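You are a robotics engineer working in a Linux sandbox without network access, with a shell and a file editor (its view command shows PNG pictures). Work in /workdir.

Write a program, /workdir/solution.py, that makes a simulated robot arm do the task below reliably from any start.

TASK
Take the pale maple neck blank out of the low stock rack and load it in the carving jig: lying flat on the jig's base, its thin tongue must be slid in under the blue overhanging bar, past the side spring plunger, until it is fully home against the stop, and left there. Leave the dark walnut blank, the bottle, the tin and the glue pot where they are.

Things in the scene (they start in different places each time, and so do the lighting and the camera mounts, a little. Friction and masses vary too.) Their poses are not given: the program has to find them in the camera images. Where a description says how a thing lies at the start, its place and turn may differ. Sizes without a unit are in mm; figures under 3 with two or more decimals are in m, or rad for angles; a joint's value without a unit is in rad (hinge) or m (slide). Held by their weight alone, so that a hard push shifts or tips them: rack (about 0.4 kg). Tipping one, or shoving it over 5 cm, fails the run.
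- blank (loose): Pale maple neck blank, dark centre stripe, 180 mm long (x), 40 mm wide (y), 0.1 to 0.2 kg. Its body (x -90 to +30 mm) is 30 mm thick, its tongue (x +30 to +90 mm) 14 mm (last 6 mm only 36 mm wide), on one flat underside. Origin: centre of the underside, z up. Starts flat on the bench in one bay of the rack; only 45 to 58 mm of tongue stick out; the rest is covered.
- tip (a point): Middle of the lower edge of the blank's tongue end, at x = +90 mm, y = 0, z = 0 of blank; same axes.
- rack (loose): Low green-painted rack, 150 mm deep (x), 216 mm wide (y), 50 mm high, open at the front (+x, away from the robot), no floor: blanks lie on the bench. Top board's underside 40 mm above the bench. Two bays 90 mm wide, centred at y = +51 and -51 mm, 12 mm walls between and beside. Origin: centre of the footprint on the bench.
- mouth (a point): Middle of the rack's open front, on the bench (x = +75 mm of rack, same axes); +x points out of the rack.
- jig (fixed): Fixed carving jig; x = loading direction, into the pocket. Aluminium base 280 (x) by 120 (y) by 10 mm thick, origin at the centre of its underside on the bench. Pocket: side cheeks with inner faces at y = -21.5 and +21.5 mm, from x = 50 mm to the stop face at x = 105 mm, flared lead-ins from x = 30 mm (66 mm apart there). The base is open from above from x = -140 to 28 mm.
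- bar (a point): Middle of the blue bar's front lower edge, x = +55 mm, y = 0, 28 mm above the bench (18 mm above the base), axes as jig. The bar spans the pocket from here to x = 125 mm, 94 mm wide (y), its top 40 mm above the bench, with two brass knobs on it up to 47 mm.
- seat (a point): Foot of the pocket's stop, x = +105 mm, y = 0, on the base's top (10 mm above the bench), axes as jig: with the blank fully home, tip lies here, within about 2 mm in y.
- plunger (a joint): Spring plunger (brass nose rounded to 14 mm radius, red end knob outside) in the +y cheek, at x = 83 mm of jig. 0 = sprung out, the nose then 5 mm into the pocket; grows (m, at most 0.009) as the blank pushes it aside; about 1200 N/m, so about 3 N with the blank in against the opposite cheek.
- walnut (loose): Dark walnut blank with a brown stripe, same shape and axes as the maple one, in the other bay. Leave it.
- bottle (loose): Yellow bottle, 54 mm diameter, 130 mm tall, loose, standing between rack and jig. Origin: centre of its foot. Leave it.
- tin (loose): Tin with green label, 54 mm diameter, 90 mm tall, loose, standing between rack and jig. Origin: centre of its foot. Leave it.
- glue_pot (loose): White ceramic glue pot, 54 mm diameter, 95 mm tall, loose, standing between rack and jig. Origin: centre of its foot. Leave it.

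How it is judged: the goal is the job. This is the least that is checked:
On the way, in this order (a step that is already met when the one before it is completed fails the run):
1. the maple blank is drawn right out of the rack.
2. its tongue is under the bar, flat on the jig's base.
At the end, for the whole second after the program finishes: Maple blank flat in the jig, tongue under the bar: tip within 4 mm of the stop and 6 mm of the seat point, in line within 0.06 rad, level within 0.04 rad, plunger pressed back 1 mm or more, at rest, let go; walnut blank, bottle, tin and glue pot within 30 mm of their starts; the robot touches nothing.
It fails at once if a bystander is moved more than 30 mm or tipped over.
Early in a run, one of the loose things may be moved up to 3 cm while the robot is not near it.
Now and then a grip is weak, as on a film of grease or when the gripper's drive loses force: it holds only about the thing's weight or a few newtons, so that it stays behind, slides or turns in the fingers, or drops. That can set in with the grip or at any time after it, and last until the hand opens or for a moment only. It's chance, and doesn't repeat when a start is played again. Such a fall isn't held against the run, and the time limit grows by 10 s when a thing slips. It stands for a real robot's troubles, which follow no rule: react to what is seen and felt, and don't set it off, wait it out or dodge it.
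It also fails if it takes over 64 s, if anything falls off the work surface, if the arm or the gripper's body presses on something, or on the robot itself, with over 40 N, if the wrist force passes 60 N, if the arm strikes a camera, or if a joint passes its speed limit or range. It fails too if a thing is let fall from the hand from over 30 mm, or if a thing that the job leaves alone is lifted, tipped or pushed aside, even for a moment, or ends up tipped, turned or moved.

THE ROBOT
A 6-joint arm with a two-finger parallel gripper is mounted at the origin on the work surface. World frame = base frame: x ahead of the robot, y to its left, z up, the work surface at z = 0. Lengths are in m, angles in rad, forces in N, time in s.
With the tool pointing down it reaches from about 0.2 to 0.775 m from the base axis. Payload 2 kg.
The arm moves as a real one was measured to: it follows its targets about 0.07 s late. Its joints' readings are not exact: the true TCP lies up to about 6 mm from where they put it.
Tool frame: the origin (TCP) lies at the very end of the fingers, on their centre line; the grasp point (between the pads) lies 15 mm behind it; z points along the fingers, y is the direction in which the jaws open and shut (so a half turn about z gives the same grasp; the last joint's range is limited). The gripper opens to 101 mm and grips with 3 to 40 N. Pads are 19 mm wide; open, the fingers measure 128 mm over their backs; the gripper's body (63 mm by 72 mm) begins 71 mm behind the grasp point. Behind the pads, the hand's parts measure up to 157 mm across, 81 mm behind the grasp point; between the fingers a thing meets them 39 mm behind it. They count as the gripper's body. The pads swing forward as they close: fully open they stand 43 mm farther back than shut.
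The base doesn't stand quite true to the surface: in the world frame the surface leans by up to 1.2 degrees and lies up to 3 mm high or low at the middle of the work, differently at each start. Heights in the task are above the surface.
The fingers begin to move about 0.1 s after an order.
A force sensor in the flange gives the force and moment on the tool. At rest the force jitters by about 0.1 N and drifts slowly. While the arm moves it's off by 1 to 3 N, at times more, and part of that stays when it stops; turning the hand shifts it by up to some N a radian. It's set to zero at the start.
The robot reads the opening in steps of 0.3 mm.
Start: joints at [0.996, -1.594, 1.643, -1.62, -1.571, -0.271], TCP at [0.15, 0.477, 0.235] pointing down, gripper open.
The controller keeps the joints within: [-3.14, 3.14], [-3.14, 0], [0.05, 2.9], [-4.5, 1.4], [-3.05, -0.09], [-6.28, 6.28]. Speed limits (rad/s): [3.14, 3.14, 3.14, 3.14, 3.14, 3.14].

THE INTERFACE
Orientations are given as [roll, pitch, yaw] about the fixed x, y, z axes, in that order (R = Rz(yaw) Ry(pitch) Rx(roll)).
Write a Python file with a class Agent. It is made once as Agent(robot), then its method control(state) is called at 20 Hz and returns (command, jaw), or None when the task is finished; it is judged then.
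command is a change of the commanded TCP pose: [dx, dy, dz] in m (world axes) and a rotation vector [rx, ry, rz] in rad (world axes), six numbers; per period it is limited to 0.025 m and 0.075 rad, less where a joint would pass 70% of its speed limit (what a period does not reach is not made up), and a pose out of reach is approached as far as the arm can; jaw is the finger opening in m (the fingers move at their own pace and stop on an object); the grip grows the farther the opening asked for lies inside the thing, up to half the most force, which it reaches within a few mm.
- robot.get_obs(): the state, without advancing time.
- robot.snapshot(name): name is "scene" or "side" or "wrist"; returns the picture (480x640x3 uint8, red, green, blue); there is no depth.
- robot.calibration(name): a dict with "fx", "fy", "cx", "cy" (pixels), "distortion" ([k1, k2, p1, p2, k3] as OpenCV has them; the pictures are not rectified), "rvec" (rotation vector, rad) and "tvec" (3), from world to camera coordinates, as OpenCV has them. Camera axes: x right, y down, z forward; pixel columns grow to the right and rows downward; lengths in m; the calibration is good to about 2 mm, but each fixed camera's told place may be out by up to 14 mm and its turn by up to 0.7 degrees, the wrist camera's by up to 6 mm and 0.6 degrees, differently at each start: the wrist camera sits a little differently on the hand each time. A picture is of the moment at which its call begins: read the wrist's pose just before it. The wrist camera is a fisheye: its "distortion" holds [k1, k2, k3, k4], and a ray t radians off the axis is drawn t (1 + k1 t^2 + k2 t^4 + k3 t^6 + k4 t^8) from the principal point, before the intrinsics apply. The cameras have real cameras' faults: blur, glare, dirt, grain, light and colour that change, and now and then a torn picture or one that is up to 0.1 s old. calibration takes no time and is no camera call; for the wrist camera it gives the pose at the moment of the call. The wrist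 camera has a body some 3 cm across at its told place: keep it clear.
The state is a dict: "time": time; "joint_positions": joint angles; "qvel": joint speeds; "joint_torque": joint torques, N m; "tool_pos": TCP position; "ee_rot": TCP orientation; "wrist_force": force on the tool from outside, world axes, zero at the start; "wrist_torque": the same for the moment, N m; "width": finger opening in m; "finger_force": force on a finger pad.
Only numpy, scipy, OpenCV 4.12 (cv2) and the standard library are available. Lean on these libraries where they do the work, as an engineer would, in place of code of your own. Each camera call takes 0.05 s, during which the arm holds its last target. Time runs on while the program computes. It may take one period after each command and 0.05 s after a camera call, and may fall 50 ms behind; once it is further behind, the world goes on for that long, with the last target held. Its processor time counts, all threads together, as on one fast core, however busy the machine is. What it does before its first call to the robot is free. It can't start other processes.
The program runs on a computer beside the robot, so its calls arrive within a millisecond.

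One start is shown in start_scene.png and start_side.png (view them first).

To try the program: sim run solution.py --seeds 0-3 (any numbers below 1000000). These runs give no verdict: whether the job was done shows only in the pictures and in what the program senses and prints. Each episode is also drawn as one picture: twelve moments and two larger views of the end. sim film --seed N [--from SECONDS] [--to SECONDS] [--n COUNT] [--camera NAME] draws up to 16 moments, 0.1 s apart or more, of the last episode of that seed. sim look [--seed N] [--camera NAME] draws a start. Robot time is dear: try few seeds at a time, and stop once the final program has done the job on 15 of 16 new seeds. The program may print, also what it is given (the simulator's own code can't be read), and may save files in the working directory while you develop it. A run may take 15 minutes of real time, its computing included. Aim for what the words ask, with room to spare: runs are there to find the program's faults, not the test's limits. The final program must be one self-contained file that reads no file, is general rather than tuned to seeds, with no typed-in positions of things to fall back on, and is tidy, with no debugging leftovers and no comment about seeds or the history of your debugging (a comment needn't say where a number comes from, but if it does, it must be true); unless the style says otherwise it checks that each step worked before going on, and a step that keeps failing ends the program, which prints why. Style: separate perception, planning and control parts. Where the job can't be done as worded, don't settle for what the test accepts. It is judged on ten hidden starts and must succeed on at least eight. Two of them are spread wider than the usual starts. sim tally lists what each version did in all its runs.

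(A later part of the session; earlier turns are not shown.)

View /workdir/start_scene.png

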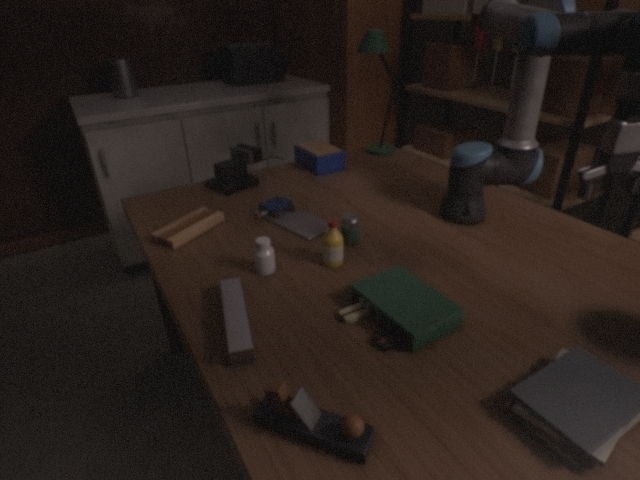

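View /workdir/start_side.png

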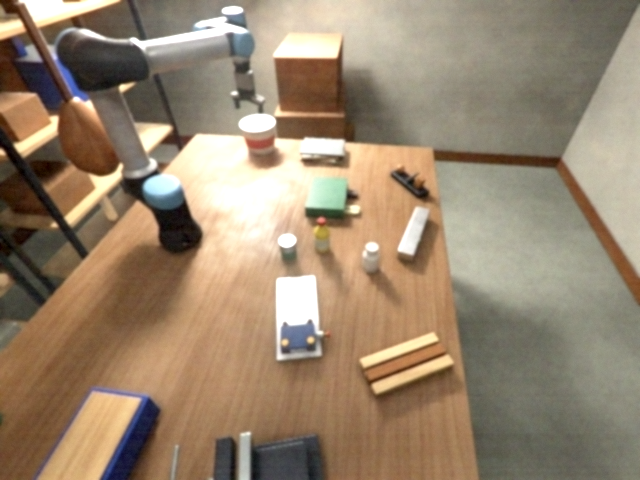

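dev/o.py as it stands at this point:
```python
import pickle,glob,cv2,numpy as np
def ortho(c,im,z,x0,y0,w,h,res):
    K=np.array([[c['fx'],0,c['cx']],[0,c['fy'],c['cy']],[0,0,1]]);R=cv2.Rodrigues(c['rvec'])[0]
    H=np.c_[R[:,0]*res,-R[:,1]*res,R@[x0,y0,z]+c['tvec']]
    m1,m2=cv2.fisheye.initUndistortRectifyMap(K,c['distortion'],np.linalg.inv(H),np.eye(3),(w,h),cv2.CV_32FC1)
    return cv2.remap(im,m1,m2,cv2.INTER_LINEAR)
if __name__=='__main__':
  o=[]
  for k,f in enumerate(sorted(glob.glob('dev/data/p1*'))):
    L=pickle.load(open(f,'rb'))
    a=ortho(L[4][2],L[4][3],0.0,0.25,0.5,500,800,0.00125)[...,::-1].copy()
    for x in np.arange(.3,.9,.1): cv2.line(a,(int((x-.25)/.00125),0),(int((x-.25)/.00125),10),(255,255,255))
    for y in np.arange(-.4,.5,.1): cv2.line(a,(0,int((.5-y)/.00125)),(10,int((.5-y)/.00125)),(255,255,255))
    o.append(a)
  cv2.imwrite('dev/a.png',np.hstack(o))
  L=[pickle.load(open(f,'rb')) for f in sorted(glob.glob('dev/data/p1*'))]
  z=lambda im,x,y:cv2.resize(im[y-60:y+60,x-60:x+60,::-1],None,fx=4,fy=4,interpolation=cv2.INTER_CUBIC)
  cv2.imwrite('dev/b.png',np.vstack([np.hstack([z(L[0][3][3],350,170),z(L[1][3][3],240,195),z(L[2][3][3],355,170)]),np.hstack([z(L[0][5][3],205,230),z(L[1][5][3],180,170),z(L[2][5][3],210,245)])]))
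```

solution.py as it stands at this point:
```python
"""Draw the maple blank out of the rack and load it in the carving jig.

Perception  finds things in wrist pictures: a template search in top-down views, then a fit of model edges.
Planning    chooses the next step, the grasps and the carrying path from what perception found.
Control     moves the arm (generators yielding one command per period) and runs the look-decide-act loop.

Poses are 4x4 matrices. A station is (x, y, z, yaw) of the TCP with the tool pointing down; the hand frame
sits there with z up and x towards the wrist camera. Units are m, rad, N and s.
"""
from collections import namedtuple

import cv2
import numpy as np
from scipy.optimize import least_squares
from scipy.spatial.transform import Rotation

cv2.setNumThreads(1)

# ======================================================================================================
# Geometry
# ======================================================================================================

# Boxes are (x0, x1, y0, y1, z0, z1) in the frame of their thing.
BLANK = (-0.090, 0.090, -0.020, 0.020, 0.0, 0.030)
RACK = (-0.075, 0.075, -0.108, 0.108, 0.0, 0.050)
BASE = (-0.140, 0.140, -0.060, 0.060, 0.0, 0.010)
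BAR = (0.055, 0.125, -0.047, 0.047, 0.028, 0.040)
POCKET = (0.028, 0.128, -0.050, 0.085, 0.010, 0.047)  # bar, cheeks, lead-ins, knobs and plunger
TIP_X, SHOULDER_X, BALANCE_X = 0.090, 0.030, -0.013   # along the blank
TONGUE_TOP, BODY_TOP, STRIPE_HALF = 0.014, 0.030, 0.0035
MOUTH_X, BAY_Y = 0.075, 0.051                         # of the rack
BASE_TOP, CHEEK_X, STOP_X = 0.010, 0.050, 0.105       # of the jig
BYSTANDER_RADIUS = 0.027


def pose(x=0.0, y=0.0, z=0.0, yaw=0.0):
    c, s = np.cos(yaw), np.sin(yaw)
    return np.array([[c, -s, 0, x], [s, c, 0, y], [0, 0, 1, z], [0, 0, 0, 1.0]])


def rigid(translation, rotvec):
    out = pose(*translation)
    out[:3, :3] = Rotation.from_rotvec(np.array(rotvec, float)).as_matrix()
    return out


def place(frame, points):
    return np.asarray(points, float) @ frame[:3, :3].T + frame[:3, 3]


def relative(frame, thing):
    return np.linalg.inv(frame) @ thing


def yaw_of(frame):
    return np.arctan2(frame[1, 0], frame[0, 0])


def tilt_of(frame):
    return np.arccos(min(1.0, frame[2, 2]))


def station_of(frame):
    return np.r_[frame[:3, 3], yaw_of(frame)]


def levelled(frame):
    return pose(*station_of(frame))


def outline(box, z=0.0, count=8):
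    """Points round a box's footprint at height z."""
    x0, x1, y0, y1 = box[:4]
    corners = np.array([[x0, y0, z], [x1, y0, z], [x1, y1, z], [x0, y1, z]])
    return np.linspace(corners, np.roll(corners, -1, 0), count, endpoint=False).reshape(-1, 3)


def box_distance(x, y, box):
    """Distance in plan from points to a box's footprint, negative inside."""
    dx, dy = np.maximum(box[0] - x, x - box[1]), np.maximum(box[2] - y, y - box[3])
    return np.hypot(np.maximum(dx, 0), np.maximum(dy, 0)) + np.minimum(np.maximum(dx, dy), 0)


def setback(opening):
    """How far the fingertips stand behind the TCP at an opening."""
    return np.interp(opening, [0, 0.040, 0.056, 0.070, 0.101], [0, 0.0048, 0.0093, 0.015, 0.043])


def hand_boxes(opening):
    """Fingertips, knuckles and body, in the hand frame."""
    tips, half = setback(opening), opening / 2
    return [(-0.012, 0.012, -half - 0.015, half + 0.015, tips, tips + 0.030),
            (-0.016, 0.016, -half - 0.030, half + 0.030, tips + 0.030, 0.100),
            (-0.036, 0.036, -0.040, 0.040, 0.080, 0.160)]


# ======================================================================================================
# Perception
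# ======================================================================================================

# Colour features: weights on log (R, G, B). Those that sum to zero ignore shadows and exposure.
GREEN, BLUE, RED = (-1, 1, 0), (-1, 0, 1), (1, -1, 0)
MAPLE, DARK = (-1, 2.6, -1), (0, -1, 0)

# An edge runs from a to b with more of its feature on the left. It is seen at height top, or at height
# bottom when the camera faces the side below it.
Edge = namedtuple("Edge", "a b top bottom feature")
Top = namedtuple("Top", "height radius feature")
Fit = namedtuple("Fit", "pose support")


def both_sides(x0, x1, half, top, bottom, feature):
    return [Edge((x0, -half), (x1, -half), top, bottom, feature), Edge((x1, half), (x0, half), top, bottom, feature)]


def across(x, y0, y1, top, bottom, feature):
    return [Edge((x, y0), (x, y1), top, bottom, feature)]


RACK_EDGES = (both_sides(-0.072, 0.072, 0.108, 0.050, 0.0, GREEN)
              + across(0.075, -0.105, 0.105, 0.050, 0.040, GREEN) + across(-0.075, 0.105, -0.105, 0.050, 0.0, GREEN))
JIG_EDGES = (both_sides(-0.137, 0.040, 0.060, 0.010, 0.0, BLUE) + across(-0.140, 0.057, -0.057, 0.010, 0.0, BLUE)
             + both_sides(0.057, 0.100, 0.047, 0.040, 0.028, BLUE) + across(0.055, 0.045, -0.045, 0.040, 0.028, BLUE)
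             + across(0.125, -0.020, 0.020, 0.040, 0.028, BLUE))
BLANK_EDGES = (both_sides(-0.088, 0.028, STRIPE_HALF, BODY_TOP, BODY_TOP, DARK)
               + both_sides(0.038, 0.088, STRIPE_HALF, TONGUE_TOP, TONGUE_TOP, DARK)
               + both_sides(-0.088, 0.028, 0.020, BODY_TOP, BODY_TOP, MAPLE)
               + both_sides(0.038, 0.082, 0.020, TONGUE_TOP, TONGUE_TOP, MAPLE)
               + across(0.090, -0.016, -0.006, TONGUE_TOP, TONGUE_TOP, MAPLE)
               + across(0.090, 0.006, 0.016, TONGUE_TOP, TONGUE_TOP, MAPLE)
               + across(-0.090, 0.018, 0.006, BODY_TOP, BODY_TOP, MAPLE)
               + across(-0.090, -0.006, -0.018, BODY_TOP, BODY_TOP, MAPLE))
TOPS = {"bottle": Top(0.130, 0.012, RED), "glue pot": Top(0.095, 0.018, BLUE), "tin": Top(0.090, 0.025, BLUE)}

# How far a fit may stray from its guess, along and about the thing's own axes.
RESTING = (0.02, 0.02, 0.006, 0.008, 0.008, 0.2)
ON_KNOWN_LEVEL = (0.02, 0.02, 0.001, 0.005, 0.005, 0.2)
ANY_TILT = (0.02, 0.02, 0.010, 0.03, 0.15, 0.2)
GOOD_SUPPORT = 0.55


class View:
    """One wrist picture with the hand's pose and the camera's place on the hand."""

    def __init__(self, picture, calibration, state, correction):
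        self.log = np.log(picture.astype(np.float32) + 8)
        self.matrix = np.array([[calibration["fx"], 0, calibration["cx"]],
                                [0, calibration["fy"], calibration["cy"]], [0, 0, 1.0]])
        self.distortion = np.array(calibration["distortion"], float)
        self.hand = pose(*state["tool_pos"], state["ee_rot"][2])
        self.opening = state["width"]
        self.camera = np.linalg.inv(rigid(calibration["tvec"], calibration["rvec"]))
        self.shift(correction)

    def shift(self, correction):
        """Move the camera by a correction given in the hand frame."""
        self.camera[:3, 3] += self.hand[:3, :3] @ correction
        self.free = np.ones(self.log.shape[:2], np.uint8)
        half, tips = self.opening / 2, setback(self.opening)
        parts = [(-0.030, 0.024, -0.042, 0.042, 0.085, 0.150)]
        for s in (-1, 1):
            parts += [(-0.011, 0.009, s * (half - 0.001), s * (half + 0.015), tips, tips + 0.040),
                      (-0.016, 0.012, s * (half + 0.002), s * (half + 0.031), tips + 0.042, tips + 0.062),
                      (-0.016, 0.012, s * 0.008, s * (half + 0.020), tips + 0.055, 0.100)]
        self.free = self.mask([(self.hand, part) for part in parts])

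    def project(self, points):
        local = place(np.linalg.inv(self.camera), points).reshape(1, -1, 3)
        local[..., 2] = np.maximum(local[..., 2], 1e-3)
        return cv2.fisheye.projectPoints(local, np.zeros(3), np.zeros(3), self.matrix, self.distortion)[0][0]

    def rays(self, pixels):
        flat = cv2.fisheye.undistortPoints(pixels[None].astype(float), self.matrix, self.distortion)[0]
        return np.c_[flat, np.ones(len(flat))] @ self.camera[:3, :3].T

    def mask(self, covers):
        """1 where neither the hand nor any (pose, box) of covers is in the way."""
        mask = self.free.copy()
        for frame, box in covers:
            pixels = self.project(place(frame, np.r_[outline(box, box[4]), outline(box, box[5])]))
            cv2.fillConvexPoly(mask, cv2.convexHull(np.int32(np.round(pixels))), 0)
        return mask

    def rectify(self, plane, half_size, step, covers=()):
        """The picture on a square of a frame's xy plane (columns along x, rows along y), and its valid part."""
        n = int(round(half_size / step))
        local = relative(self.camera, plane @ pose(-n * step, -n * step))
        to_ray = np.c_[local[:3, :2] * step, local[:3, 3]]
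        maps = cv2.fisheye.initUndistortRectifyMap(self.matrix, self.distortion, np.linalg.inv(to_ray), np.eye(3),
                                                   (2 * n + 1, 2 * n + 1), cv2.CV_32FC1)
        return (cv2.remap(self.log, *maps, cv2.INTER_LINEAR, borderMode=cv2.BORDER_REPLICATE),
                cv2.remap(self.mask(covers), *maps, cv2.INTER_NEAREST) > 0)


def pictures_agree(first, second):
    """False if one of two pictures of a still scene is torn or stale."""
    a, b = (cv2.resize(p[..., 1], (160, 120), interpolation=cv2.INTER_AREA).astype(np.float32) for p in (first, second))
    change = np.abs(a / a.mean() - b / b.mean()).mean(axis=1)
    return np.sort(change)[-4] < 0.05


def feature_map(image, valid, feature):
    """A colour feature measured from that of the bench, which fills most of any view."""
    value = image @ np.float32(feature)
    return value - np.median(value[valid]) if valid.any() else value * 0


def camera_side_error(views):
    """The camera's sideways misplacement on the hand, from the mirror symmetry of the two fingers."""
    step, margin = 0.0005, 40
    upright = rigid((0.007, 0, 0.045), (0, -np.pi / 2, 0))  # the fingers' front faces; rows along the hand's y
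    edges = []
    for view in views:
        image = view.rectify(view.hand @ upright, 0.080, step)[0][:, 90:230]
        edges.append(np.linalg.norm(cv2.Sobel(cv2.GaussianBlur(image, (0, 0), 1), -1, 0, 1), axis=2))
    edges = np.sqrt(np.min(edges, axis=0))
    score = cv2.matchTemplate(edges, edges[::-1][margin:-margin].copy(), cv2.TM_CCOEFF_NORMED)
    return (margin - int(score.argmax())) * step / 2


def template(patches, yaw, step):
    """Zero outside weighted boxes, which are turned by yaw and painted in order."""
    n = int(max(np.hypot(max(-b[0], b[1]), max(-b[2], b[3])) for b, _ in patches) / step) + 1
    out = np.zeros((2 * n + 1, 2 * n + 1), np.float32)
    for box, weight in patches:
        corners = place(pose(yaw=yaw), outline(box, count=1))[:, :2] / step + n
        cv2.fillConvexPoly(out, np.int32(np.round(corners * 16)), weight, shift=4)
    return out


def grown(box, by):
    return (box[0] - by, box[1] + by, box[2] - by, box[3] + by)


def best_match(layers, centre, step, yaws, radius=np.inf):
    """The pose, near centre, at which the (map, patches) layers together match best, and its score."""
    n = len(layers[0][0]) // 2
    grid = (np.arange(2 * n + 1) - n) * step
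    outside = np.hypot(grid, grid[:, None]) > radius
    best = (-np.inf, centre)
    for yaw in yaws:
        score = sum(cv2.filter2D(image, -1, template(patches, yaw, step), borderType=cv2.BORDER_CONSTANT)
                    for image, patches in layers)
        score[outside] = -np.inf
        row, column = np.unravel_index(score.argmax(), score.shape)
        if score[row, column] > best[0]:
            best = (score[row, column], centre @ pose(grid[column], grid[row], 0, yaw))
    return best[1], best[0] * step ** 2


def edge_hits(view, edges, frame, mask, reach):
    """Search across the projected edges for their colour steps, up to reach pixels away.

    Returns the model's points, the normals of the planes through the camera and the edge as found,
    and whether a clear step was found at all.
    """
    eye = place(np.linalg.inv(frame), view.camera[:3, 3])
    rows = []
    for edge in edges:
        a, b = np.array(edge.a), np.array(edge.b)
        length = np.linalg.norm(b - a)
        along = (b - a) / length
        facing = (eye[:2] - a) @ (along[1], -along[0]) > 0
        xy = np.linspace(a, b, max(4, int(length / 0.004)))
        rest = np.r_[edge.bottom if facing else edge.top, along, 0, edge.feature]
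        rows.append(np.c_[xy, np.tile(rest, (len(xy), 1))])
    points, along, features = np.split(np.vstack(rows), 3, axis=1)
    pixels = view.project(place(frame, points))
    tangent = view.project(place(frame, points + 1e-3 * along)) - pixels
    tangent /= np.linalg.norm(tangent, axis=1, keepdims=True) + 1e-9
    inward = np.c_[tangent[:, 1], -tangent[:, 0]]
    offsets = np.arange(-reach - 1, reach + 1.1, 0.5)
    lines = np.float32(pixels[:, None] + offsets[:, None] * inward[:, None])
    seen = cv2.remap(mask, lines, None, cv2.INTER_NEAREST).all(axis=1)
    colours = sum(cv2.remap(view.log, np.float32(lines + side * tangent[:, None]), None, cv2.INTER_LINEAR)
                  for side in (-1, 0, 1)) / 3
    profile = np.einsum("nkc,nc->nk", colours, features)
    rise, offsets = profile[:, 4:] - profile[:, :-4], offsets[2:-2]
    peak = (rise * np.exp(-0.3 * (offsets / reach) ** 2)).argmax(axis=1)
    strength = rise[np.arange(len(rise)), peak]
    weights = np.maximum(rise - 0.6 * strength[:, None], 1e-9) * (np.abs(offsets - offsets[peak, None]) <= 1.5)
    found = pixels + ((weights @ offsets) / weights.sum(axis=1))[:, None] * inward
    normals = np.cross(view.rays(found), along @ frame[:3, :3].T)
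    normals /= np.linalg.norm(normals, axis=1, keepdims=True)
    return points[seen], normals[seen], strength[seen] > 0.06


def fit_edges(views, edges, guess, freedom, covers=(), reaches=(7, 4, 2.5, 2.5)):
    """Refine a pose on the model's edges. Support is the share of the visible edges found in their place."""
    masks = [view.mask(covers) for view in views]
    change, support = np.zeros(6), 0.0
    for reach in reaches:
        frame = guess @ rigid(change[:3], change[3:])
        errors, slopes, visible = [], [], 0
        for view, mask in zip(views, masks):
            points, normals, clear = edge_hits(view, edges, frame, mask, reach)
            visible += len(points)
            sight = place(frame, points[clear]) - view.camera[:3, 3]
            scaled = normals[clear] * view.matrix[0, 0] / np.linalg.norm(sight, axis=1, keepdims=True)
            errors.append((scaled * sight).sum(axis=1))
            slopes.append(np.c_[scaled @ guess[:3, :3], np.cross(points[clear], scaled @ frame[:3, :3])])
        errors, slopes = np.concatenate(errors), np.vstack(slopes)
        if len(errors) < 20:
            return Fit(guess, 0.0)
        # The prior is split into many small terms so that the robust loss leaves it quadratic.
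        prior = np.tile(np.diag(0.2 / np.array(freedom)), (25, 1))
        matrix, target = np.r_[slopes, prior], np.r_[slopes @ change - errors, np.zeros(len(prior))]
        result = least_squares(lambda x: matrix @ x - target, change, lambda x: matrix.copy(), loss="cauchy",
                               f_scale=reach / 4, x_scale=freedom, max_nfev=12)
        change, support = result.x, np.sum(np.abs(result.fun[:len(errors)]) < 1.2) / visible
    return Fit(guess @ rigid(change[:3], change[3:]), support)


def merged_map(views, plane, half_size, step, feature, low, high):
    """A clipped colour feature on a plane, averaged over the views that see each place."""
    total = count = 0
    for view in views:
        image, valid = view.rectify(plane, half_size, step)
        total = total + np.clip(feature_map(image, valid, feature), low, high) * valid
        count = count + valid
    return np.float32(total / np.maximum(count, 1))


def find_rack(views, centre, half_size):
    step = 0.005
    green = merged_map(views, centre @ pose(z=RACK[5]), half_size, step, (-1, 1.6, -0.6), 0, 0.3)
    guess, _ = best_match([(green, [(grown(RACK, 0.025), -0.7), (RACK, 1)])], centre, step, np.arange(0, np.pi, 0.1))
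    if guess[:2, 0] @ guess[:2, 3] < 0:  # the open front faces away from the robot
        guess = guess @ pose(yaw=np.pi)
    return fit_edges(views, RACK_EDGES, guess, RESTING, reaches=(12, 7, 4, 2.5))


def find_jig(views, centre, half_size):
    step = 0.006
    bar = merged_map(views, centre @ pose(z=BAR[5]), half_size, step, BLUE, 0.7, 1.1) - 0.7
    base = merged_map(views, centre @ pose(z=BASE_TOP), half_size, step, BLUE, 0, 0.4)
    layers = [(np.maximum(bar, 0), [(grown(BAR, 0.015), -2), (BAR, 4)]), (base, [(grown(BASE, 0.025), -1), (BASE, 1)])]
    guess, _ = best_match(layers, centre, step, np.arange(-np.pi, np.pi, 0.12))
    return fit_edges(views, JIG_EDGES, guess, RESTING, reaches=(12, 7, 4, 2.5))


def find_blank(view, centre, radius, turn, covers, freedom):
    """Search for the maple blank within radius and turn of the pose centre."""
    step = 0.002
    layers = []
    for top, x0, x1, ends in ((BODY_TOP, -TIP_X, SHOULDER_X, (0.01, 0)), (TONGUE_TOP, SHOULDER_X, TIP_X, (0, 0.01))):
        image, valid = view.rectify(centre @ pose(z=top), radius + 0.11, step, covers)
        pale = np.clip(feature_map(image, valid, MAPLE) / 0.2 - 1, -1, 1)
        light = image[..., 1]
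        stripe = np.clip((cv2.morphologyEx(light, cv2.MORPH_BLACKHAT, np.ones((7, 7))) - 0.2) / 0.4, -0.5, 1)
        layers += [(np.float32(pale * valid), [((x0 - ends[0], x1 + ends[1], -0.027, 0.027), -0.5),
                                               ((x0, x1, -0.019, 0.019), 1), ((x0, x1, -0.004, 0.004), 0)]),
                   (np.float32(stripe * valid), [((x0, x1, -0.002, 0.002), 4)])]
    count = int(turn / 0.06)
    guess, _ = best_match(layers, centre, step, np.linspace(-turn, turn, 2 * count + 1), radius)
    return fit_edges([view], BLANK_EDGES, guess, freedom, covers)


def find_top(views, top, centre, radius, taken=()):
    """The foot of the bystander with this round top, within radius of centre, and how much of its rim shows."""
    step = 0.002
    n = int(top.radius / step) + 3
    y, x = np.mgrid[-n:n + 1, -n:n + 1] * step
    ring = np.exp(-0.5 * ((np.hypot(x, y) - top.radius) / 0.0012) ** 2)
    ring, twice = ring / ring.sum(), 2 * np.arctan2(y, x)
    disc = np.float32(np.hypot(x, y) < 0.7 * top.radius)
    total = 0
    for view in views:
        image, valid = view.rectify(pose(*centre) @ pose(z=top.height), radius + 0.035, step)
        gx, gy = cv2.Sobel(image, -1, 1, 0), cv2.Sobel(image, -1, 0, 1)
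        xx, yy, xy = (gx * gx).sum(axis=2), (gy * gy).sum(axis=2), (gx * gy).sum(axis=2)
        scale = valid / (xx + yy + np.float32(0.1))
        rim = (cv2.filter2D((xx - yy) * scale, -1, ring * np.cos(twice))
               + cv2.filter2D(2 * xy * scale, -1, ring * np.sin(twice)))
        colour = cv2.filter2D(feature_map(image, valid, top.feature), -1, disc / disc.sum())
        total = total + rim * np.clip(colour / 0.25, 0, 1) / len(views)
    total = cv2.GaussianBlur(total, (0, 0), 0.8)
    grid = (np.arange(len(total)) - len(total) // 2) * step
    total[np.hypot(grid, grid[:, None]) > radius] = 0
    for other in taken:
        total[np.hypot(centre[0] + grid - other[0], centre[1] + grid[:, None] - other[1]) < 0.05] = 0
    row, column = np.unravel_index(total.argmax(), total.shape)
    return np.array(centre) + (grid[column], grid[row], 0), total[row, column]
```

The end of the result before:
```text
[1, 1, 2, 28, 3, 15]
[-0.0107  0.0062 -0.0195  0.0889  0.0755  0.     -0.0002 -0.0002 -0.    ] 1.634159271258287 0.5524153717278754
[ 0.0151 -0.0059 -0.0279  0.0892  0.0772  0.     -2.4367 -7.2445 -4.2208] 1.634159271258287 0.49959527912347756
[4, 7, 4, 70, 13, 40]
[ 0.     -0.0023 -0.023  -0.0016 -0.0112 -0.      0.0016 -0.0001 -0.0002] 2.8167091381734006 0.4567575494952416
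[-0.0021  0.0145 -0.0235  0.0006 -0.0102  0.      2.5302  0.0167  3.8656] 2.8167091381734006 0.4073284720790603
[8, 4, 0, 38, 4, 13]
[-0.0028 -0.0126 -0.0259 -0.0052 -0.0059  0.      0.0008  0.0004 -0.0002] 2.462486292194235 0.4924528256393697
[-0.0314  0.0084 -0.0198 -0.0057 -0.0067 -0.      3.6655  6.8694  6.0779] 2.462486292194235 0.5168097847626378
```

```bash
cd /workdir; python3 - <<'E'
s=open('solution.py').read()
def rep(a,b):
    global s
    assert s.count(a)==1,a
    s=s.replace(a,b)
rep("from scipy.optimize import least_squares","from scipy.optimize import differential_evolution, least_squares")
a=s.index('class View:'); b=s.index('    def project(self')
s=s[:a]+'''class Mount:
    """Corrections to what the robot tells: the hand's true yaw and the camera's true place on the hand."""

    def __init__(self):
        self.twist, self.offset = 0.0, np.zeros(3)


class View:
    """One wrist picture with the poses of the hand and the camera."""

    def __init__(self, picture, calibration, state, mount):
        self.log = np.log(picture.astype(np.float32) + 8)
        self.matrix = np.array([[calibration["fx"], 0, calibration["cx"]],
                                [0, calibration["fy"], calibration["cy"]], [0, 0, 1.0]])
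        self.distortion = np.array(calibration["distortion"], float)
        self.opening = state["width"]
        self.told_hand = pose(*state["tool_pos"], state["ee_rot"][2])
        self.told_mount = relative(self.told_hand, np.linalg.inv(rigid(calibration["tvec"], calibration["rvec"])))
        self.correct(mount)

    def correct(self, mount):
        self.hand = self.told_hand @ pose(yaw=mount.twist)
        self.camera = self.hand @ pose(*mount.offset) @ self.told_mount
        half, tips = self.opening / 2, setback(self.opening)
        parts = [(-0.030, 0.022, -0.042, 0.042, 0.085, 0.150)]
        for s in (-1, 1):
            parts += [(-0.011, 0.009, s * (half - 0.001), s * (half + 0.015), tips, tips + 0.040),
                      (-0.016, 0.012, s * (half - 0.012), s * (half + 0.031), tips + 0.044, tips + 0.062),
                      (-0.016, 0.012, s * 0.003, s * (half + 0.020), tips + 0.062, 0.100)]
        self.free = np.ones(self.log.shape[:2], np.uint8)
        self.free = self.mask([(self.hand, part) for part in parts])

'''+s[b:]
rep('''def template(patches''','''def twist_error(views, sightings):
    """The turn of the hand about the vertical that makes two views' lines of sight to the same points meet."""
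    first, second = (view.camera[:3, 3] for view in views)

    def misses(twist):
        turn = pose(yaw=twist[0])
        return [np.cross(place(turn, a - first), place(turn, b - second)) @ (second - first)
                / np.linalg.norm(second - first) ** 2 / (first[2] - a[2]) for a, b in sightings]

    return least_squares(misses, [0.0], loss="soft_l1", f_scale=0.001, x_scale=0.01).x[0]


def template(patches''')
rep("step, (-1, 1.6, -0.6), 0, 0.3)","step, (-1, 1.6, -0.6), 0.12, 0.12)")
rep('''step, feature, low, high):
    """A clipped colour feature on a plane, averaged over the views that see each place."""''','''step, feature, middle, span):
    """A colour feature on a plane, from -1 to 1 about middle, averaged over the views that see each place."""''')
rep("np.clip(feature_map(image, valid, feature), low, high) * valid","np.clip((feature_map(image, valid, feature) - middle) / span, -1, 1) * valid")
rep("BLUE, 0.7, 1.1) - 0.7","BLUE, 0.9, 0.2)")
rep("BLUE, 0, 0.4)","BLUE, 0.2, 0.2)")
rep("(np.maximum(bar, 0), [(grown(BAR, 0.015), -2), (BAR, 4)])","(bar, [(grown(BAR, 0.015), -2), (BAR, 4)])")
rep("    return best[1], best[0] * step ** 2","    return best[1]")
rep("together match best, and its score.","together match best.")
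s=s.replace("guess, _ = best_match","guess = best_match")
rep('''    return np.array(centre) + (grid[column], grid[row], 0), total[row, column]
''','''    weights = np.maximum(total - 0.6 * total.max(), 0) + 1e-12
    weights *= np.hypot(grid - grid[column], grid[:, None] - grid[row]) < 0.005
    offset = np.array([weights.sum(axis=0) @ grid, weights.sum(axis=1) @ grid, 0]) / weights.sum()
    return centre + offset, total.max()
''')
rep("GOOD_SUPPORT = 0.55","GOOD_SUPPORT, GOOD_RIM = 0.6, 0.3")
s+='''

class Scene:
    """What is known of the things: poses of rack, jig and blank, and the bystanders' feet."""

    def __init__(self):
        self.rack = self.jig = self.blank = None
        self.bystanders = {}

    def survey(self, views, mount):
        """Correct the mount and find everything but the blank in two high views. Returns what is missing."""
        mount.offset[1] += camera_side_error(views)
        for view in views:
            view.correct(mount)
        centre = pose(*np.mean([view.camera[:2, 3] for view in views], axis=0))
        rack, jig = find_rack(views, centre, 0.55).pose, find_jig(views, centre, 0.55).pose
        self.bystanders = {}
        for name, top in TOPS.items():
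            foot, rim = find_top(views, top, (rack[:3, 3] + jig[:3, 3]) / 2, 0.32, list(self.bystanders.values()))
            if rim < GOOD_RIM / 2:
                return name
            self.bystanders[name] = foot
        sightings = [[find_top([view], top, self.bystanders[name], 0.02)[0] + (0, 0, top.height) for view in views]
                     for name, top in TOPS.items()]
        for edges, guess in ((RACK_EDGES, rack), (JIG_EDGES, jig)):
            sightings.append([fit_edges([view], edges, guess, RESTING).pose[:3, 3] for view in views])
        mount.twist += twist_error(views, sightings)
        for view in views:
            view.correct(mount)
        rack = fit_edges([self.nearest(views, rack)], RACK_EDGES, levelled(rack), RESTING)
        jig = fit_edges([self.nearest(views, jig)], JIG_EDGES, levelled(jig), RESTING)
        self.rack, self.jig = rack.pose, jig.pose
        self.follow_bystanders(views[-1])
        return "rack" if rack.support < GOOD_SUPPORT else "jig" if jig.support < GOOD_SUPPORT else None

    @staticmethod
    def nearest(views, frame):
        return min(views, key=lambda view: np.linalg.norm(view.camera[:3, 3] - frame[:3, 3]))

    @staticmethod
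    def overlooks(view, point, slope):
        """Whether the camera sees a point steeply enough to place it well."""
        sight = view.camera[:3, 3] - point
        return np.hypot(*sight[:2]) < slope * sight[2]

    def bench_level(self, point):
        feet = np.array([self.rack[:3, 3], self.jig[:3, 3]])
        return np.average(feet[:, 2], weights=1 / (np.sum((feet[:, :2] - point[:2]) ** 2, axis=1) + 1e-6))

    def over_base(self, frame):
        x, y, _ = place(relative(self.jig, frame), (BALANCE_X, 0, 0))
        return box_distance(x, y, BASE) < 0

    def level_under(self, frame):
        if self.over_base(frame):
            return place(self.jig, (*relative(self.jig, frame)[:2, 3], BASE_TOP))[2]
        return self.bench_level(frame[:3, 3])

    def shift(self, rise):
        self.rack, self.jig, self.blank = (pose(z=rise) @ frame for frame in (self.rack, self.jig, self.blank))

    def follow_bystanders(self, view):
        for name, top in TOPS.items():
            foot = np.r_[self.bystanders[name][:2], self.bench_level(self.bystanders[name])]
            if self.overlooks(view, foot + (0, 0, top.height), 1.9):
                others = [other for key, other in self.bystanders.items() if key != name]
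                foot, rim = find_top([view], top, foot, 0.04, others)
                if rim > 1.5 * GOOD_RIM:
                    self.bystanders[name] = foot

    def follow_rack(self, view):
        if self.overlooks(view, place(self.rack, (MOUTH_X, 0, 0)), 0.7):
            fit = fit_edges([view], RACK_EDGES, levelled(self.rack), RESTING)
            if fit.support < 0.8:
                fit = max(fit, find_rack([view], levelled(self.rack), 0.2), key=lambda found: found.support)
            if fit.support > GOOD_SUPPORT:
                self.rack = fit.pose

    def follow_jig(self, view):
        """Returns whether the jig was seen."""
        if not self.overlooks(view, self.jig[:3, 3], 0.8):
            return False
        fit = fit_edges([view], JIG_EDGES, levelled(self.jig), RESTING, [(self.blank, BLANK)], (10, 6, 3, 2.5))
        if fit.support > GOOD_SUPPORT:
            self.jig = fit.pose
        return fit.support > GOOD_SUPPORT

    def follow_blank(self, view, radius, turn=0.15, resting=True):
        """Look for the blank about where it is expected. Returns whether it was seen."""
        guess, freedom = levelled(self.blank), ANY_TILT
        level = self.level_under(guess)
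        if resting and abs(guess[2, 3] - level) < 0.006 and tilt_of(self.blank) < 0.04:
            guess[2, 3], freedom = level, ON_KNOWN_LEVEL
        fit = find_blank(view, guess, radius, turn, [(self.rack, RACK), (self.jig, BAR)], freedom)
        if fit.support > GOOD_SUPPORT:
            self.blank = fit.pose
        return fit.support > GOOD_SUPPORT


# ======================================================================================================
# Planning
# ======================================================================================================

OPEN, SHUT, BLANK_WIDTH = 0.056, 0.028, 0.040  # jaw openings
TRAVEL_HEIGHT, HOVER_HEIGHT = 0.165, 0.060     # of the TCP above the bench
SET_DOWN_X = 0.036                             # of the tip in the jig, between the lead-ins
SEAT_Y = -0.0007                               # the plunger holds the blank towards the far cheek
MAX_REACH = 0.765


def bystander_columns(scene):
    """Rows of (x, y, z of top, radius)."""
    rows = []
    for name, foot in scene.bystanders.items():
        top = TOPS[name]
        rows.append([*foot[:2], foot[2] + min(top.height, 0.105), BYSTANDER_RADIUS])
        rows.append([*foot[:2], foot[2] + top.height, top.radius + 0.002])
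    return np.array(rows)


def fixture_columns(scene, count):
    points = np.r_[place(scene.rack, outline(RACK, RACK[5], 2 * count)),
                   place(scene.jig, outline(POCKET, POCKET[5], count))]
    return np.c_[points, np.zeros(len(points))]


def clearance(stations, boxes, columns, in_plan=False):
    """At each station, the least distance between boxes in the hand frame and upright columns."""
    x, y, z, yaw = (np.asarray(stations)[..., i, None] for i in range(4))
    dx, dy, c, s = columns[:, 0] - x, columns[:, 1] - y, np.cos(yaw), np.sin(yaw)
    ahead, left = c * dx + s * dy, c * dy - s * dx
    gaps = [np.maximum(box_distance(ahead, left, box) - columns[:, 3], -np.inf if in_plan else z + box[4] - columns[:, 2])
            for box in boxes]
    return np.min(gaps, axis=(0, -1))


def way_out(scene):
    """How far the blank has yet to be drawn to be clear of the rack."""
    x, y, _ = place(relative(scene.rack, scene.blank), outline(BLANK)).T
    inside = (np.abs(y) < RACK[3]) & (np.abs(x) < MOUTH_X + 0.008)
    return MOUTH_X + 0.018 - x[inside].min() if inside.any() else 0.0


def in_jig(scene):
    """The tip's place in the jig and the blank's turn against it."""
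    frame = relative(scene.jig, scene.blank)
    return place(frame, (TIP_X, 0, 0)), yaw_of(frame)


def is_on_runway(scene):
    (x, y, z), turn = in_jig(scene)
    return 0 < x < STOP_X + 0.01 and abs(y) < 0.015 and abs(turn) < 0.15 and abs(z - BASE_TOP) < 0.007


def is_home(scene):
    (x, y, _), turn = in_jig(scene)
    return is_on_runway(scene) and x > STOP_X - 0.0025 and abs(y) < 0.004 and abs(turn) < 0.045


def plan_grasp(scene):
    """Where along the blank to grip, as near its balance point as there is room, and the station for it."""
    spots = BALANCE_X + np.array(sorted(np.arange(-0.060, 0.089, 0.002), key=abs))
    spots = spots[np.abs(spots - SHOULDER_X) > 0.012]
    tips = np.where(spots > SHOULDER_X, 0.002, 0.007)
    points = place(scene.blank, np.c_[spots, np.zeros(len(spots)), tips - setback(BLANK_WIDTH)])
    stations = np.c_[points, np.full(len(spots), yaw_of(scene.blank))]
    fixtures = clearance(stations, hand_boxes(OPEN), fixture_columns(scene, 12))
    covered = box_distance(*place(np.linalg.inv(scene.rack), points).T[:2], RACK) < 0
    room = np.minimum(fixtures, clearance(stations, hand_boxes(OPEN), bystander_columns(scene)) + 0.006)
    room[covered | (np.hypot(*points.T[:2]) > MAX_REACH)] = -1
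    best = np.minimum(room, 0.012).argmax()
    return (spots[best], stations[best]) if room[best] > 0.004 else None


def station_for(blank, held):
    """The station that brings the held blank to a pose."""
    return station_of(levelled(blank) @ np.linalg.inv(levelled(held)))


def plan_carry(scene, start, goal, held):
    """A level path over start and goal, as low as leaves room, that keeps the blank from passing over things."""
    x, _, z = held[:3, 3]
    load = (x - TIP_X, x + TIP_X, BLANK[2], BLANK[3], z, z + BODY_TOP)
    boxes = [load] + hand_boxes(BLANK_WIDTH)
    bystanders, fixtures = bystander_columns(scene), fixture_columns(scene, 3)
    floor = max(start[2], goal[2] - BASE_TOP)

    def curves(choices, count):
        """Cubic Bezier curves; a choice moves the two inner control stations and sets the height."""
        controls = np.tile(np.linspace(start, goal, 4), (choices.shape[1], 1, 1))
        controls[:, 1:3, [0, 1, 3]] += choices[:6].T.reshape(-1, 2, 3)
        controls[:, :, 2] = floor + choices[6][:, None]
        t = np.linspace(0, 1, count)[:, None]
        return np.hstack([(1 - t) ** 3, 3 * t * (1 - t) ** 2, 3 * t * t * (1 - t), t ** 3]) @ controls

    def lack(gaps, wanted):
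        return np.maximum(wanted - gaps, 0).mean(axis=1)

    def cost(choices):
        paths = curves(choices, 24)
        length = np.linalg.norm(np.diff(paths, axis=1) * (1, 1, 1, 0.1), axis=2).sum(axis=1)
        return (500 * lack(clearance(paths, boxes, bystanders), 0.020)
                + 500 * lack(clearance(paths, [load], fixtures), 0.015)
                + 500 * lack(MAX_REACH - np.hypot(paths[..., 0], paths[..., 1]), 0.02)
                + 40 * lack(clearance(paths, [load], bystanders, in_plan=True), 0.040)
                + 10 * lack(clearance(paths, [load], fixtures, in_plan=True), 0.020)
                + 0.4 * length + 2 * choices[6])

    bounds = [(-0.15, 0.15), (-0.15, 0.15), (-0.8, 0.8)] * 2 + [(0.055, 0.160)]
    best = differential_evolution(cost, bounds, popsize=6, maxiter=25, tol=0, polish=False, seed=1,
                                  vectorized=True, updating="deferred").x
    path = curves(best[:, None], 60)[0]
    if clearance(path, boxes, bystanders).min() < 0.010:
        path[:, 2] = floor + bounds[-1][1]
    return path


# ======================================================================================================
# Control
# ======================================================================================================

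PERIOD = 0.05
CREEP = 0.008   # speed at which the stiff arm may meet something
ATTEMPTS = 5


class Setback(Exception):
    """A step did not work, and may be tried again."""


class Failure(Exception):
    """The job cannot go on."""


class Arm:
    """Motion and gripper primitives."""

    def __init__(self, state, mount):
        self.state, self.mount = state, mount
        self.told = np.r_[state["tool_pos"], state["ee_rot"][2]]
        self.jaw, self.holding = OPEN, False
        self.free_force = np.zeros(3)

    @property
    def station(self):
        return self.told + (0, 0, 0, self.mount.twist)

    @property
    def hand(self):
        return pose(*self.station)

    @property
    def force(self):
        return np.array(self.state["wrist_force"], float)

    def step(self, change=(0, 0, 0, 0)):
        self.told = self.told + change
        yield np.r_[change[:3], 0, 0, change[3]], self.jaw
        if self.holding and self.state["width"] < BLANK_WIDTH - 0.005:
            self.holding = False
            raise Setback("the blank slipped out of the fingers")

    def wait(self, periods):
        """Hold still, and return the mean force over the last two periods."""
        forces = []
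        for _ in range(periods):
            yield from self.step()
            forces.append(self.force)
        return np.mean(forces[-2:], axis=0)

    def settle(self):
        """Come to rest, and take over the arm's place if it has not reached its target."""
        yield from self.wait(4)
        if np.linalg.norm(self.state["tool_pos"] - self.told[:3]) > 0.003:
            yield from self.wait(4)
            self.told = np.r_[self.state["tool_pos"], self.state["ee_rot"][2]]

    def follow(self, stations, speed=0.4):
        """Move smoothly through stations, backing off from any sudden force."""
        path = np.vstack([self.station, stations])
        path[:, 3] = np.unwrap(path[:, 3])
        steps = np.diff(path, axis=0)
        along = np.r_[0, np.cumsum(np.hypot(np.linalg.norm(steps[:, :3], axis=1), 0.3 * steps[:, 3]) + 1e-9)]
        count = int(max(1.5 * along[-1] / speed, np.sqrt(along[-1] * 1.6 / speed)) / PERIOD) + 1
        t = np.arange(count + 1) / count
        points = np.transpose([np.interp(along[-1] * t * t * (3 - 2 * t), along, column) for column in path.T])
        changes, usual = np.diff(points, axis=0), self.force
        for i, change in enumerate(changes):
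            yield from self.step(change)
            if np.linalg.norm(self.force - usual) > 20:
                for back in changes[i::-1][:4]:
                    yield from self.step(-back)
                raise Setback("the hand met something")
            usual += 0.3 * (self.force - usual)

    def move_to_height(self, z, speed=0.4):
        yield from self.follow([np.r_[self.station[:2], z, self.station[3]]], speed)

    def touch_down(self, depth, threshold):
        """Creep down until something pushes back. Returns the TCP's height at contact, or None."""
        usual = (yield from self.wait(3))[2]
        for _ in range(int(depth / CREEP / PERIOD)):
            yield from self.step((0, 0, -CREEP * PERIOD, 0))
            if self.force[2] - usual > threshold:
                z = self.state["tool_pos"][2]
                yield from self.step((0, 0, z - self.told[2], 0))
                return z
            usual += np.clip(self.force[2] - usual, -0.05, 0.05)
        return None

    def drag(self, direction, distance, speed, press, limit, turn=0.0):
        """Move the gripped blank along a surface, giving way to side forces and pressing down lightly.

        Returns the distance left when the force against the motion reached limit, or 0.
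        """
        side = np.array([-direction[1], direction[0], 0])
        start, pace, left = self.told[2], 0.0, distance
        while left > 1e-6:
            force = self.force - self.free_force
            if -force @ direction > limit:
                yield from self.step(np.r_[-2 * pace * PERIOD * direction, 0])
                return left
            pace = min(speed, pace + 0.02, max(CREEP, np.sqrt(0.3 * left)))
            advance = min(pace * PERIOD, left)
            give = 2e-5 * (force @ side - np.clip(force @ side, -5, 5))
            rise = np.clip(8e-6 * (force[2] - press), start - 0.003 - self.told[2], start + 0.003 - self.told[2])
            yield from self.step(np.r_[advance * direction + give * side + (0, 0, rise), turn * advance / distance])
            left -= advance
        return 0.0

    def set_jaw(self, opening):
        self.jaw, self.holding = opening, False
        yield from self.wait(4)
        for _ in range(30):
            before = self.state["width"]
            yield from self.wait(2)
            if abs(self.state["width"] - before) < 0.0004:
                return

    def grip(self):
        self.free_force = yield from self.wait(3)
        yield from self.set_jaw(SHUT)
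        if abs(self.state["width"] - BLANK_WIDTH) > 0.004:
            raise Setback(f"the fingers closed to {self.state['width'] * 1000:.0f} mm, not on the blank")
        self.holding = True


class Agent:
    """Looks, picks the step that the blank's place calls for, does it, and looks again."""

    SURVEY_STATIONS = ((0.41, 0.22, 0.25, 0.0), (0.41, -0.06, 0.25, 0.0))

    def __init__(self, robot):
        self.robot = robot
        self.mount, self.scene = Mount(), Scene()
        self.arm = None
        self.held = None      # the blank's pose in the hand frame while it is gripped
        self.lifted = False
        self.job = self.run()

    def control(self, state):
        if self.arm is None:
            self.arm = Arm(state, self.mount)
        self.arm.state = state
        return next(self.job, None)

    def report(self, text):
        print(f"{self.arm.state['time']:5.1f} s  {text}")

    def run(self):
        try:
            yield from self.survey()
            tries = {}
            while not is_home(self.scene):
                step = self.next_step()
                tries[step] = tries.get(step, 0) + 1
                if tries[step] > ATTEMPTS:
                    raise Failure(f"step '{step.__name__}' keeps failing")
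                self.report(step.__name__)
                try:
                    yield from step()
                except Setback as setback_:
                    self.report(f"setback: {setback_}")
                    yield from self.recover()
            self.report(f"done: the tip is seen {(STOP_X - in_jig(self.scene)[0][0]) * 1000:.1f} mm from the stop")
        except (Failure, Setback) as reason:
            self.report(f"giving up: {reason}")

    def next_step(self):
        if is_on_runway(self.scene):
            return self.slide_home
        if way_out(self.scene) > 0.085:
            return self.draw_out
        return self.carry_to_jig

    # ---- looking ----

    def look(self):
        """A view from where the hand stands: the mean of two pictures that agree."""
        yield from self.arm.settle()
        state, calibration = self.robot.get_obs(), self.robot.calibration("wrist")
        latest = self.robot.snapshot("wrist")
        for _ in range(4):
            earlier, latest = latest, self.robot.snapshot("wrist")
            if pictures_agree(earlier, latest):
                latest = cv2.addWeighted(earlier, 0.5, latest, 0.5, 0)
                break
        return View(latest, calibration, state, self.mount)

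    def survey(self):
        stations = np.array(self.SURVEY_STATIONS)
        for attempt in range(3):
            views = []
            for station in stations + (0.03 * attempt, 0, 0, 0):
                yield from self.arm.follow([station])
                views.append((yield from self.look()))
            missing = self.scene.survey(views, self.mount)
            if not missing:
                self.scene.blank = levelled(self.scene.rack) @ pose(MOUTH_X + 0.05 - TIP_X)
                yield from self.inspect()
                return
            stations = stations[::-1]
        raise Failure(f"cannot find the {missing}")

    def inspect(self):
        """With the hand empty, find the blank from above where it is expected, or else round about."""
        scene = self.scene
        for attempt, (back, side) in enumerate(((0, 0), (0, 0), (-0.08, 0.05), (0.05, -0.05))):
            ahead = 0.05 if way_out(scene) > 0.085 else BALANCE_X
            yield from self.travel(station_of(levelled(scene.blank) @ pose(ahead + back, side)))
            view = yield from self.look()
            scene.follow_rack(view)
            scene.follow_jig(view)
            scene.follow_bystanders(view)
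            if scene.follow_blank(view, 0.11, 0.2) or (attempt and scene.follow_blank(view, 0.18, np.pi / 2, False)):
                return
        raise Failure("cannot find the maple blank lying face up")

    def check_grip(self, slack=0.008):
        """Measure the blank in the hand; a setback if it has moved there by more than slack."""
        scene = self.scene
        for _ in range(2):
            view = yield from self.look()
            scene.blank = view.hand @ self.held
            seen = scene.follow_blank(view, 0.07, 0.1, resting=not self.lifted)
            if seen and (not scene.over_base(scene.blank) or scene.follow_jig(view)):
                before, self.held = self.held, relative(view.hand, scene.blank)
                if np.linalg.norm((self.held - before)[:3, 3]) > slack or tilt_of(self.held) > 0.12:
                    raise Setback("the blank has moved in the fingers")
                return
        raise Setback("cannot see the jig" if seen else "cannot see the blank in the fingers")

    # ---- moves ----

    def travel(self, station):
        """Bring the empty hand over a station, above everything on the bench."""
        height = self.scene.bench_level(station) + TRAVEL_HEIGHT
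        if self.arm.station[2] < height - 0.01:
            yield from self.arm.move_to_height(height)
        within_reach = min(1.0, MAX_REACH / np.hypot(*station[:2]))
        yield from self.arm.follow([np.r_[station[:2] * within_reach, height, station[3]]])

    def chosen_grasp(self):
        grasp = plan_grasp(self.scene)
        if grasp is None:
            raise Failure("there is no room to grip the blank")
        return grasp

    def grasp(self):
        arm, scene = self.arm, self.scene
        spot, station = self.chosen_grasp()
        if np.linalg.norm((station - arm.station) * (1, 1, 1, 0.1)) > 0.012:
            yield from self.travel(station)
            yield from arm.move_to_height(station[2] + HOVER_HEIGHT)
            view = yield from self.look()
            scene.follow_bystanders(view)
            before = scene.blank
            if not scene.follow_blank(view, 0.04) or np.linalg.norm((scene.blank - before)[:2, 3]) > 0.010:
                raise Setback("the blank is not where it was")
            station = station + np.r_[place(scene.blank, (spot, 0, 0)) - place(before, (spot, 0, 0)), 0]
            station[3] = yaw_of(scene.blank)
            yield from arm.follow([station + (0, 0, HOVER_HEIGHT - 0.01, 0)])
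        if spot > SHOULDER_X:
            station[2] += yield from self.feel_bench(place(scene.blank, (spot, 0, 0))[2])
        yield from arm.follow([station], 0.2)
        yield from arm.grip()
        self.held = pose(-spot, 0, scene.blank[2, 3] - station[2])

    def feel_bench(self, seen_level):
        """Touch the bench with the open fingers astride the tongue, and correct all seen heights by it."""
        yield from self.arm.move_to_height(seen_level - setback(OPEN) + 0.009, 0.2)
        contact = yield from self.arm.touch_down(0.022, 3)
        if contact is None:
            raise Setback("the bench is not where it was seen")
        rise = contact + setback(OPEN) - seen_level
        self.mount.offset[2] += rise
        self.scene.shift(rise)
        return rise

    def pull(self, distance):
        """Draw the gripped blank along its bay."""
        yield from self.arm.step((0, 0, 0.001, 0))
        if (yield from self.arm.drag(levelled(self.scene.rack)[:3, 0], distance, 0.07, 1, 18)):
            raise Setback("the blank is stuck in the rack")

    def set_down(self):
        """Lower the lifted blank until it bears on what is under it."""
        blank = self.arm.hand @ self.held
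        gap = place(blank, outline(BLANK))[:, 2].min() - self.scene.level_under(blank)
        yield from self.arm.move_to_height(self.arm.station[2] - max(gap - 0.006, 0), 0.15)
        if (yield from self.arm.touch_down(0.035, 6)) is None:
            raise Failure("felt nothing under the blank")
        self.lifted = False

    def release(self):
        if self.held is not None:
            blank = levelled(self.arm.hand @ self.held)
            blank[2, 3] = self.scene.level_under(blank)
            self.scene.blank = blank
        self.held, self.lifted = None, False
        yield from self.arm.set_jaw(OPEN)

    def recover(self):
        """Put down whatever is still held, and find the blank afresh."""
        if self.lifted and self.arm.holding:
            try:
                yield from self.set_down()
            except Setback as setback_:
                self.report(f"setback: {setback_}")
                if self.arm.holding:
                    raise
        yield from self.release()
        yield from self.inspect()

    # ---- steps ----

    def draw_out(self):
        """Pull the blank by whatever sticks out until it can be gripped at its balance point."""
        yield from self.grasp()
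        yield from self.pull(way_out(self.scene) - 0.048)
        yield from self.release()
        yield from self.inspect()

    def carry_to_jig(self):
        """Draw the blank right out, carry it past the bystanders and lay it on the base before the pocket."""
        arm, scene = self.arm, self.scene
        yield from self.grasp()
        if way_out(scene):
            yield from self.pull(way_out(scene))
            yield from self.check_grip()
            if way_out(scene):
                raise Setback("the blank is not clear of the rack")
        path = plan_carry(scene, arm.station, self.set_down_station(), self.held)
        self.lifted = True
        yield from arm.move_to_height(arm.station[2] + 0.02, 0.2)
        yield from self.check_grip()
        yield from arm.move_to_height(path[0, 2], 0.25)
        yield from arm.follow(path, 0.3)
        yield from self.check_grip(slack=0.02)
        yield from arm.follow([np.r_[self.set_down_station()[:2], arm.station[2], self.set_down_station()[3]]], 0.2)
        yield from self.set_down()
        yield from self.release()
        view = yield from self.look()
        if not (scene.follow_jig(view) and scene.follow_blank(view, 0.04) and is_on_runway(scene)):
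            raise Setback("the blank does not lie before the pocket")

    def set_down_station(self):
        station = station_for(self.scene.jig @ pose(SET_DOWN_X - TIP_X, SEAT_Y, BASE_TOP), self.held)
        station[3] = np.unwrap([self.arm.station[3], station[3]])[1]
        return station

    def slide_home(self):
        """Grip the blank as it lies flat on the base, line it up and slide it in until the stop is felt."""
        arm, scene = self.arm, self.scene
        yield from self.grasp()
        yield from self.check_grip()
        axis = levelled(scene.jig)[:3, 0]
        home = station_for(scene.jig @ pose(STOP_X - TIP_X, SEAT_Y, BASE_TOP), self.held)
        travel = (home - arm.station)[:3] @ axis
        if travel > STOP_X - CHEEK_X:
            yield from arm.follow([np.r_[(home[:3] - travel * axis)[:2], arm.station[2], home[3]]], 0.03)
        short = yield from arm.drag(axis, travel - 0.005, 0.025, 3, 16)
        if short:
            back = max(travel - short + STOP_X - travel - 0.005 - SET_DOWN_X, 0.005)
            yield from arm.drag(-axis, back, 0.04, 1, 25)
            raise Setback("the blank jammed on its way in")
        if not (yield from arm.drag(axis, min(travel, 0.005) + 0.006, CREEP, 3, 14)):
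            raise Setback("the stop was not felt")
        yield from self.release()
        yield from self.inspect()
'''
s=s.replace("max(travel - short + STOP_X - travel - 0.005 - SET_DOWN_X, 0.005)","max(STOP_X - 0.005 - short - SET_DOWN_X, 0.005)")
s=s.replace(", limit, turn=0.0):",", limit):").replace("(0, 0, rise), turn * advance / distance])","(0, 0, rise), 0])")
open('solution.py','w').write(s)
E
cat > dev/rec.py <<'E'
import sys,pickle,time,copy,numpy as np
sys.path.insert(0,'/workdir')
import solution as S
np.set_printoptions(precision=4,suppress=True,linewidth=160)
FITS=[]
_f=S.fit_edges
def fe(views,edges,guess,freedom,*a,**k):
    r=_f(views,edges,guess,freedom,*a,**k)
    FITS.append((getattr(views[0],'idx',-1),{id(S.RACK_EDGES):'rack',id(S.JIG_EDGES):'jig'}.get(id(edges),'blank'),r.pose,r.support,views[0].camera.copy(),guess)); return r
S.fit_edges=fe
class Rob:
    def __init__(s,r): s.r=r; s.pics=[]
    def get_obs(s): s.o=s.r.get_obs(); return s.o
    def calibration(s,n): s.c=s.r.calibration(n); return s.c
    def snapshot(s,n): p=s.r.snapshot(n); s.pics.append(p); return p
class Agent(S.Agent):
    def __init__(s,r):
        super().__init__(Rob(r)); s.views=[]; s.tr=[]; s.msgs=[]; s.name=f'{np.random.default_rng().integers(10**6):06d}'; print('REC',s.name)
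    def look(s):
        s.robot.pics=[]
        v=yield from super().look(); v.idx=len(s.views)
        s.views.append(dict(pics=s.robot.pics,c=s.robot.c,o=s.robot.o,mount=copy.deepcopy(s.mount),scene=copy.deepcopy(s.scene.__dict__),held=s.held))
        return v
    def report(s,t): s.msgs.append((s.arm.state['time'],t)); super().report(t)
    def save(s):
        for v in s.views: v['mount']=v['mount'].__dict__
        pickle.dump(dict(views=s.views,fits=FITS,tr=np.array(s.tr),msgs=s.msgs,scene=s.scene.__dict__),open(f'/workdir/dev/data/r_{s.name}.pk','wb'))
    def control(s,st):
        try: r=super().control(st)
        except Exception: s.save(); raise
        s.tr.append(np.r_[st['time'],st['tool_pos'],st['ee_rot'][2],st['wrist_force'],st['width'],st['finger_force'],s.arm.force-s.arm.free_force,s.arm.told])
        if r is None or st['time']>62:
            print('mount',s.mount.twist,s.mount.offset,'pics',[len(v['pics']) for v in s.views])
            if s.scene.blank is not None: print('final',S.in_jig(s.scene))
            print(' '.join(f"{f[0]}{f[1][0]}{f[3]:.2f}" for f in FITS))
            s.save(); return None
        return r
E
cat > dev/t3.py <<'E'
import sys,glob,pickle,time; sys.path.insert(0,'.')
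from solution import *
np.set_printoptions(precision=4,suppress=True,linewidth=150)
for f in sorted(glob.glob('dev/data/p1*')):
    L=pickle.load(open(f,'rb')); m=Mount(); sc=Scene()
    V=[View(l[3],l[2],l[1],m) for l in L[3:5]]
    for v in V: v.opening=.06
    t=time.process_time(); print(sc.survey(V,m),m.twist,m.offset,time.process_time()-t,station_of(sc.rack),station_of(sc.jig),sc.bystanders)
    sc.blank=levelled(sc.rack)@pose(.035); print(sc.follow_blank(V[0],.11,.2),way_out(sc),plan_grasp(sc))
    sc.blank=pose(*(levelled(sc.rack)[:3,0]*(way_out(sc)-.048)))@sc.blank; sp,st=plan_grasp(sc); print(sp,st,way_out(sc))
    held=relative(pose(*st),sc.blank); st[:3]+=levelled(sc.rack)[:3,0]*way_out(sc)
    g=station_for(sc.jig@pose(SET_DOWN_X-TIP_X,0,BASE_TOP),held)
    t=time.process_time();p=plan_carry(sc,st,g,held);print(time.process_time()-t,p[::12]); bx=[(-.077,.103,-.02,.02,0,.03)]
    print(clearance(p,bx+hand_boxes(.04),bystander_columns(sc)).min(),clearance(p,bx,bystander_columns(sc),True).min())
E
OMP_NUM_THREADS=1 python3 dev/t3.py
```

```text
None -0.01789005402132274 [0.     0.0015 0.    ] 1.1073816939999999 [ 0.4071  0.1941 -0.0032 -0.2188] [ 0.5801 -0.1733 -0.0075 -1.247 ] {'bottle': array([ 0.4024, -0.0347, -0.0054]), 'glue pot': array([ 0.4958,  0.0229, -0.0052]), 'tin': array([ 0.6875,  0.0059, -0.0063])}
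True 0.14992811344201584 (np.float64(0.07300000000000013), array([ 0.4999,  0.1193, -0.006 , -0.2667]))
-0.012999999999999944 [ 0.5165  0.1198 -0.001  -0.2667] 0.048000505340305574
0.138343098 [[ 0.5633  0.1094  0.0869 -0.2667]
 [ 0.5478  0.114   0.0869 -0.8117]
 [ 0.5679  0.0772  0.0869 -1.1924]
 [ 0.5946  0.0158  0.0869 -1.3962]
 [ 0.599  -0.0536  0.0869 -1.4107]]
0.02578470806078136 0.035844739328057464
None -0.026009531211258482 [ 0.     -0.0035  0.    ] 1.094823153 [ 0.4119  0.3623 -0.0054  0.09  ] [ 0.5791 -0.2788 -0.0096 -1.8736] {'bottle': array([ 0.5044,  0.0212, -0.0078]), 'glue pot': array([ 0.6841,  0.0149, -0.0081]), 'tin': array([ 0.4016,  0.0131, -0.0076])}
True 0.14465226600161343 (np.float64(0.06700000000000013), array([ 0.5225,  0.3114, -0.0081,  0.0812]))
-0.012999999999999944 [ 0.539   0.3136 -0.0031  0.0812] 0.0480061132573191
0.16699477500000048 [[ 0.5868  0.3179  0.0851  0.0812]
 [ 0.5896  0.2755  0.0851 -0.6283]
 [ 0.5904  0.1954  0.0851 -1.1773]
 [ 0.5911  0.0818  0.0851 -1.567 ]
 [ 0.5936 -0.0613  0.0851 -1.7987]]
0.02229191051354118 0.026875405263304886
None -0.021247548369035755 [0.     0.0023 0.    ] 1.0613010760000003 [ 0.3957  0.1722  0.0012 -0.2439] [ 0.5899 -0.1303 -0.0023 -1.3261] {'bottle': array([ 0.4572, -0.0954, -0.0017]), 'glue pot': array([ 0.6916,  0.035 , -0.0014]), 'tin': array([ 0.4015, -0.0263, -0.0005])}
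True 0.14560478573081065 (np.float64(0.06700000000000013), array([ 0.487 ,  0.1047, -0.0016, -0.2161]))
-0.012999999999999944 [ 0.5036  0.0983  0.0034 -0.2161] 0.0480001060647597
0.15610327500000043 [[ 0.5501  0.0867  0.0626 -0.2161]
 [ 0.5308  0.0194  0.0626 -0.7093]
 [ 0.5389 -0.0009  0.0626 -0.8974]
 [ 0.5588 -0.0034  0.0626 -0.9537]
 [ 0.5752 -0.0174  0.0626 -1.0517]]
0.01929273086441011 0.01929273086441011
```

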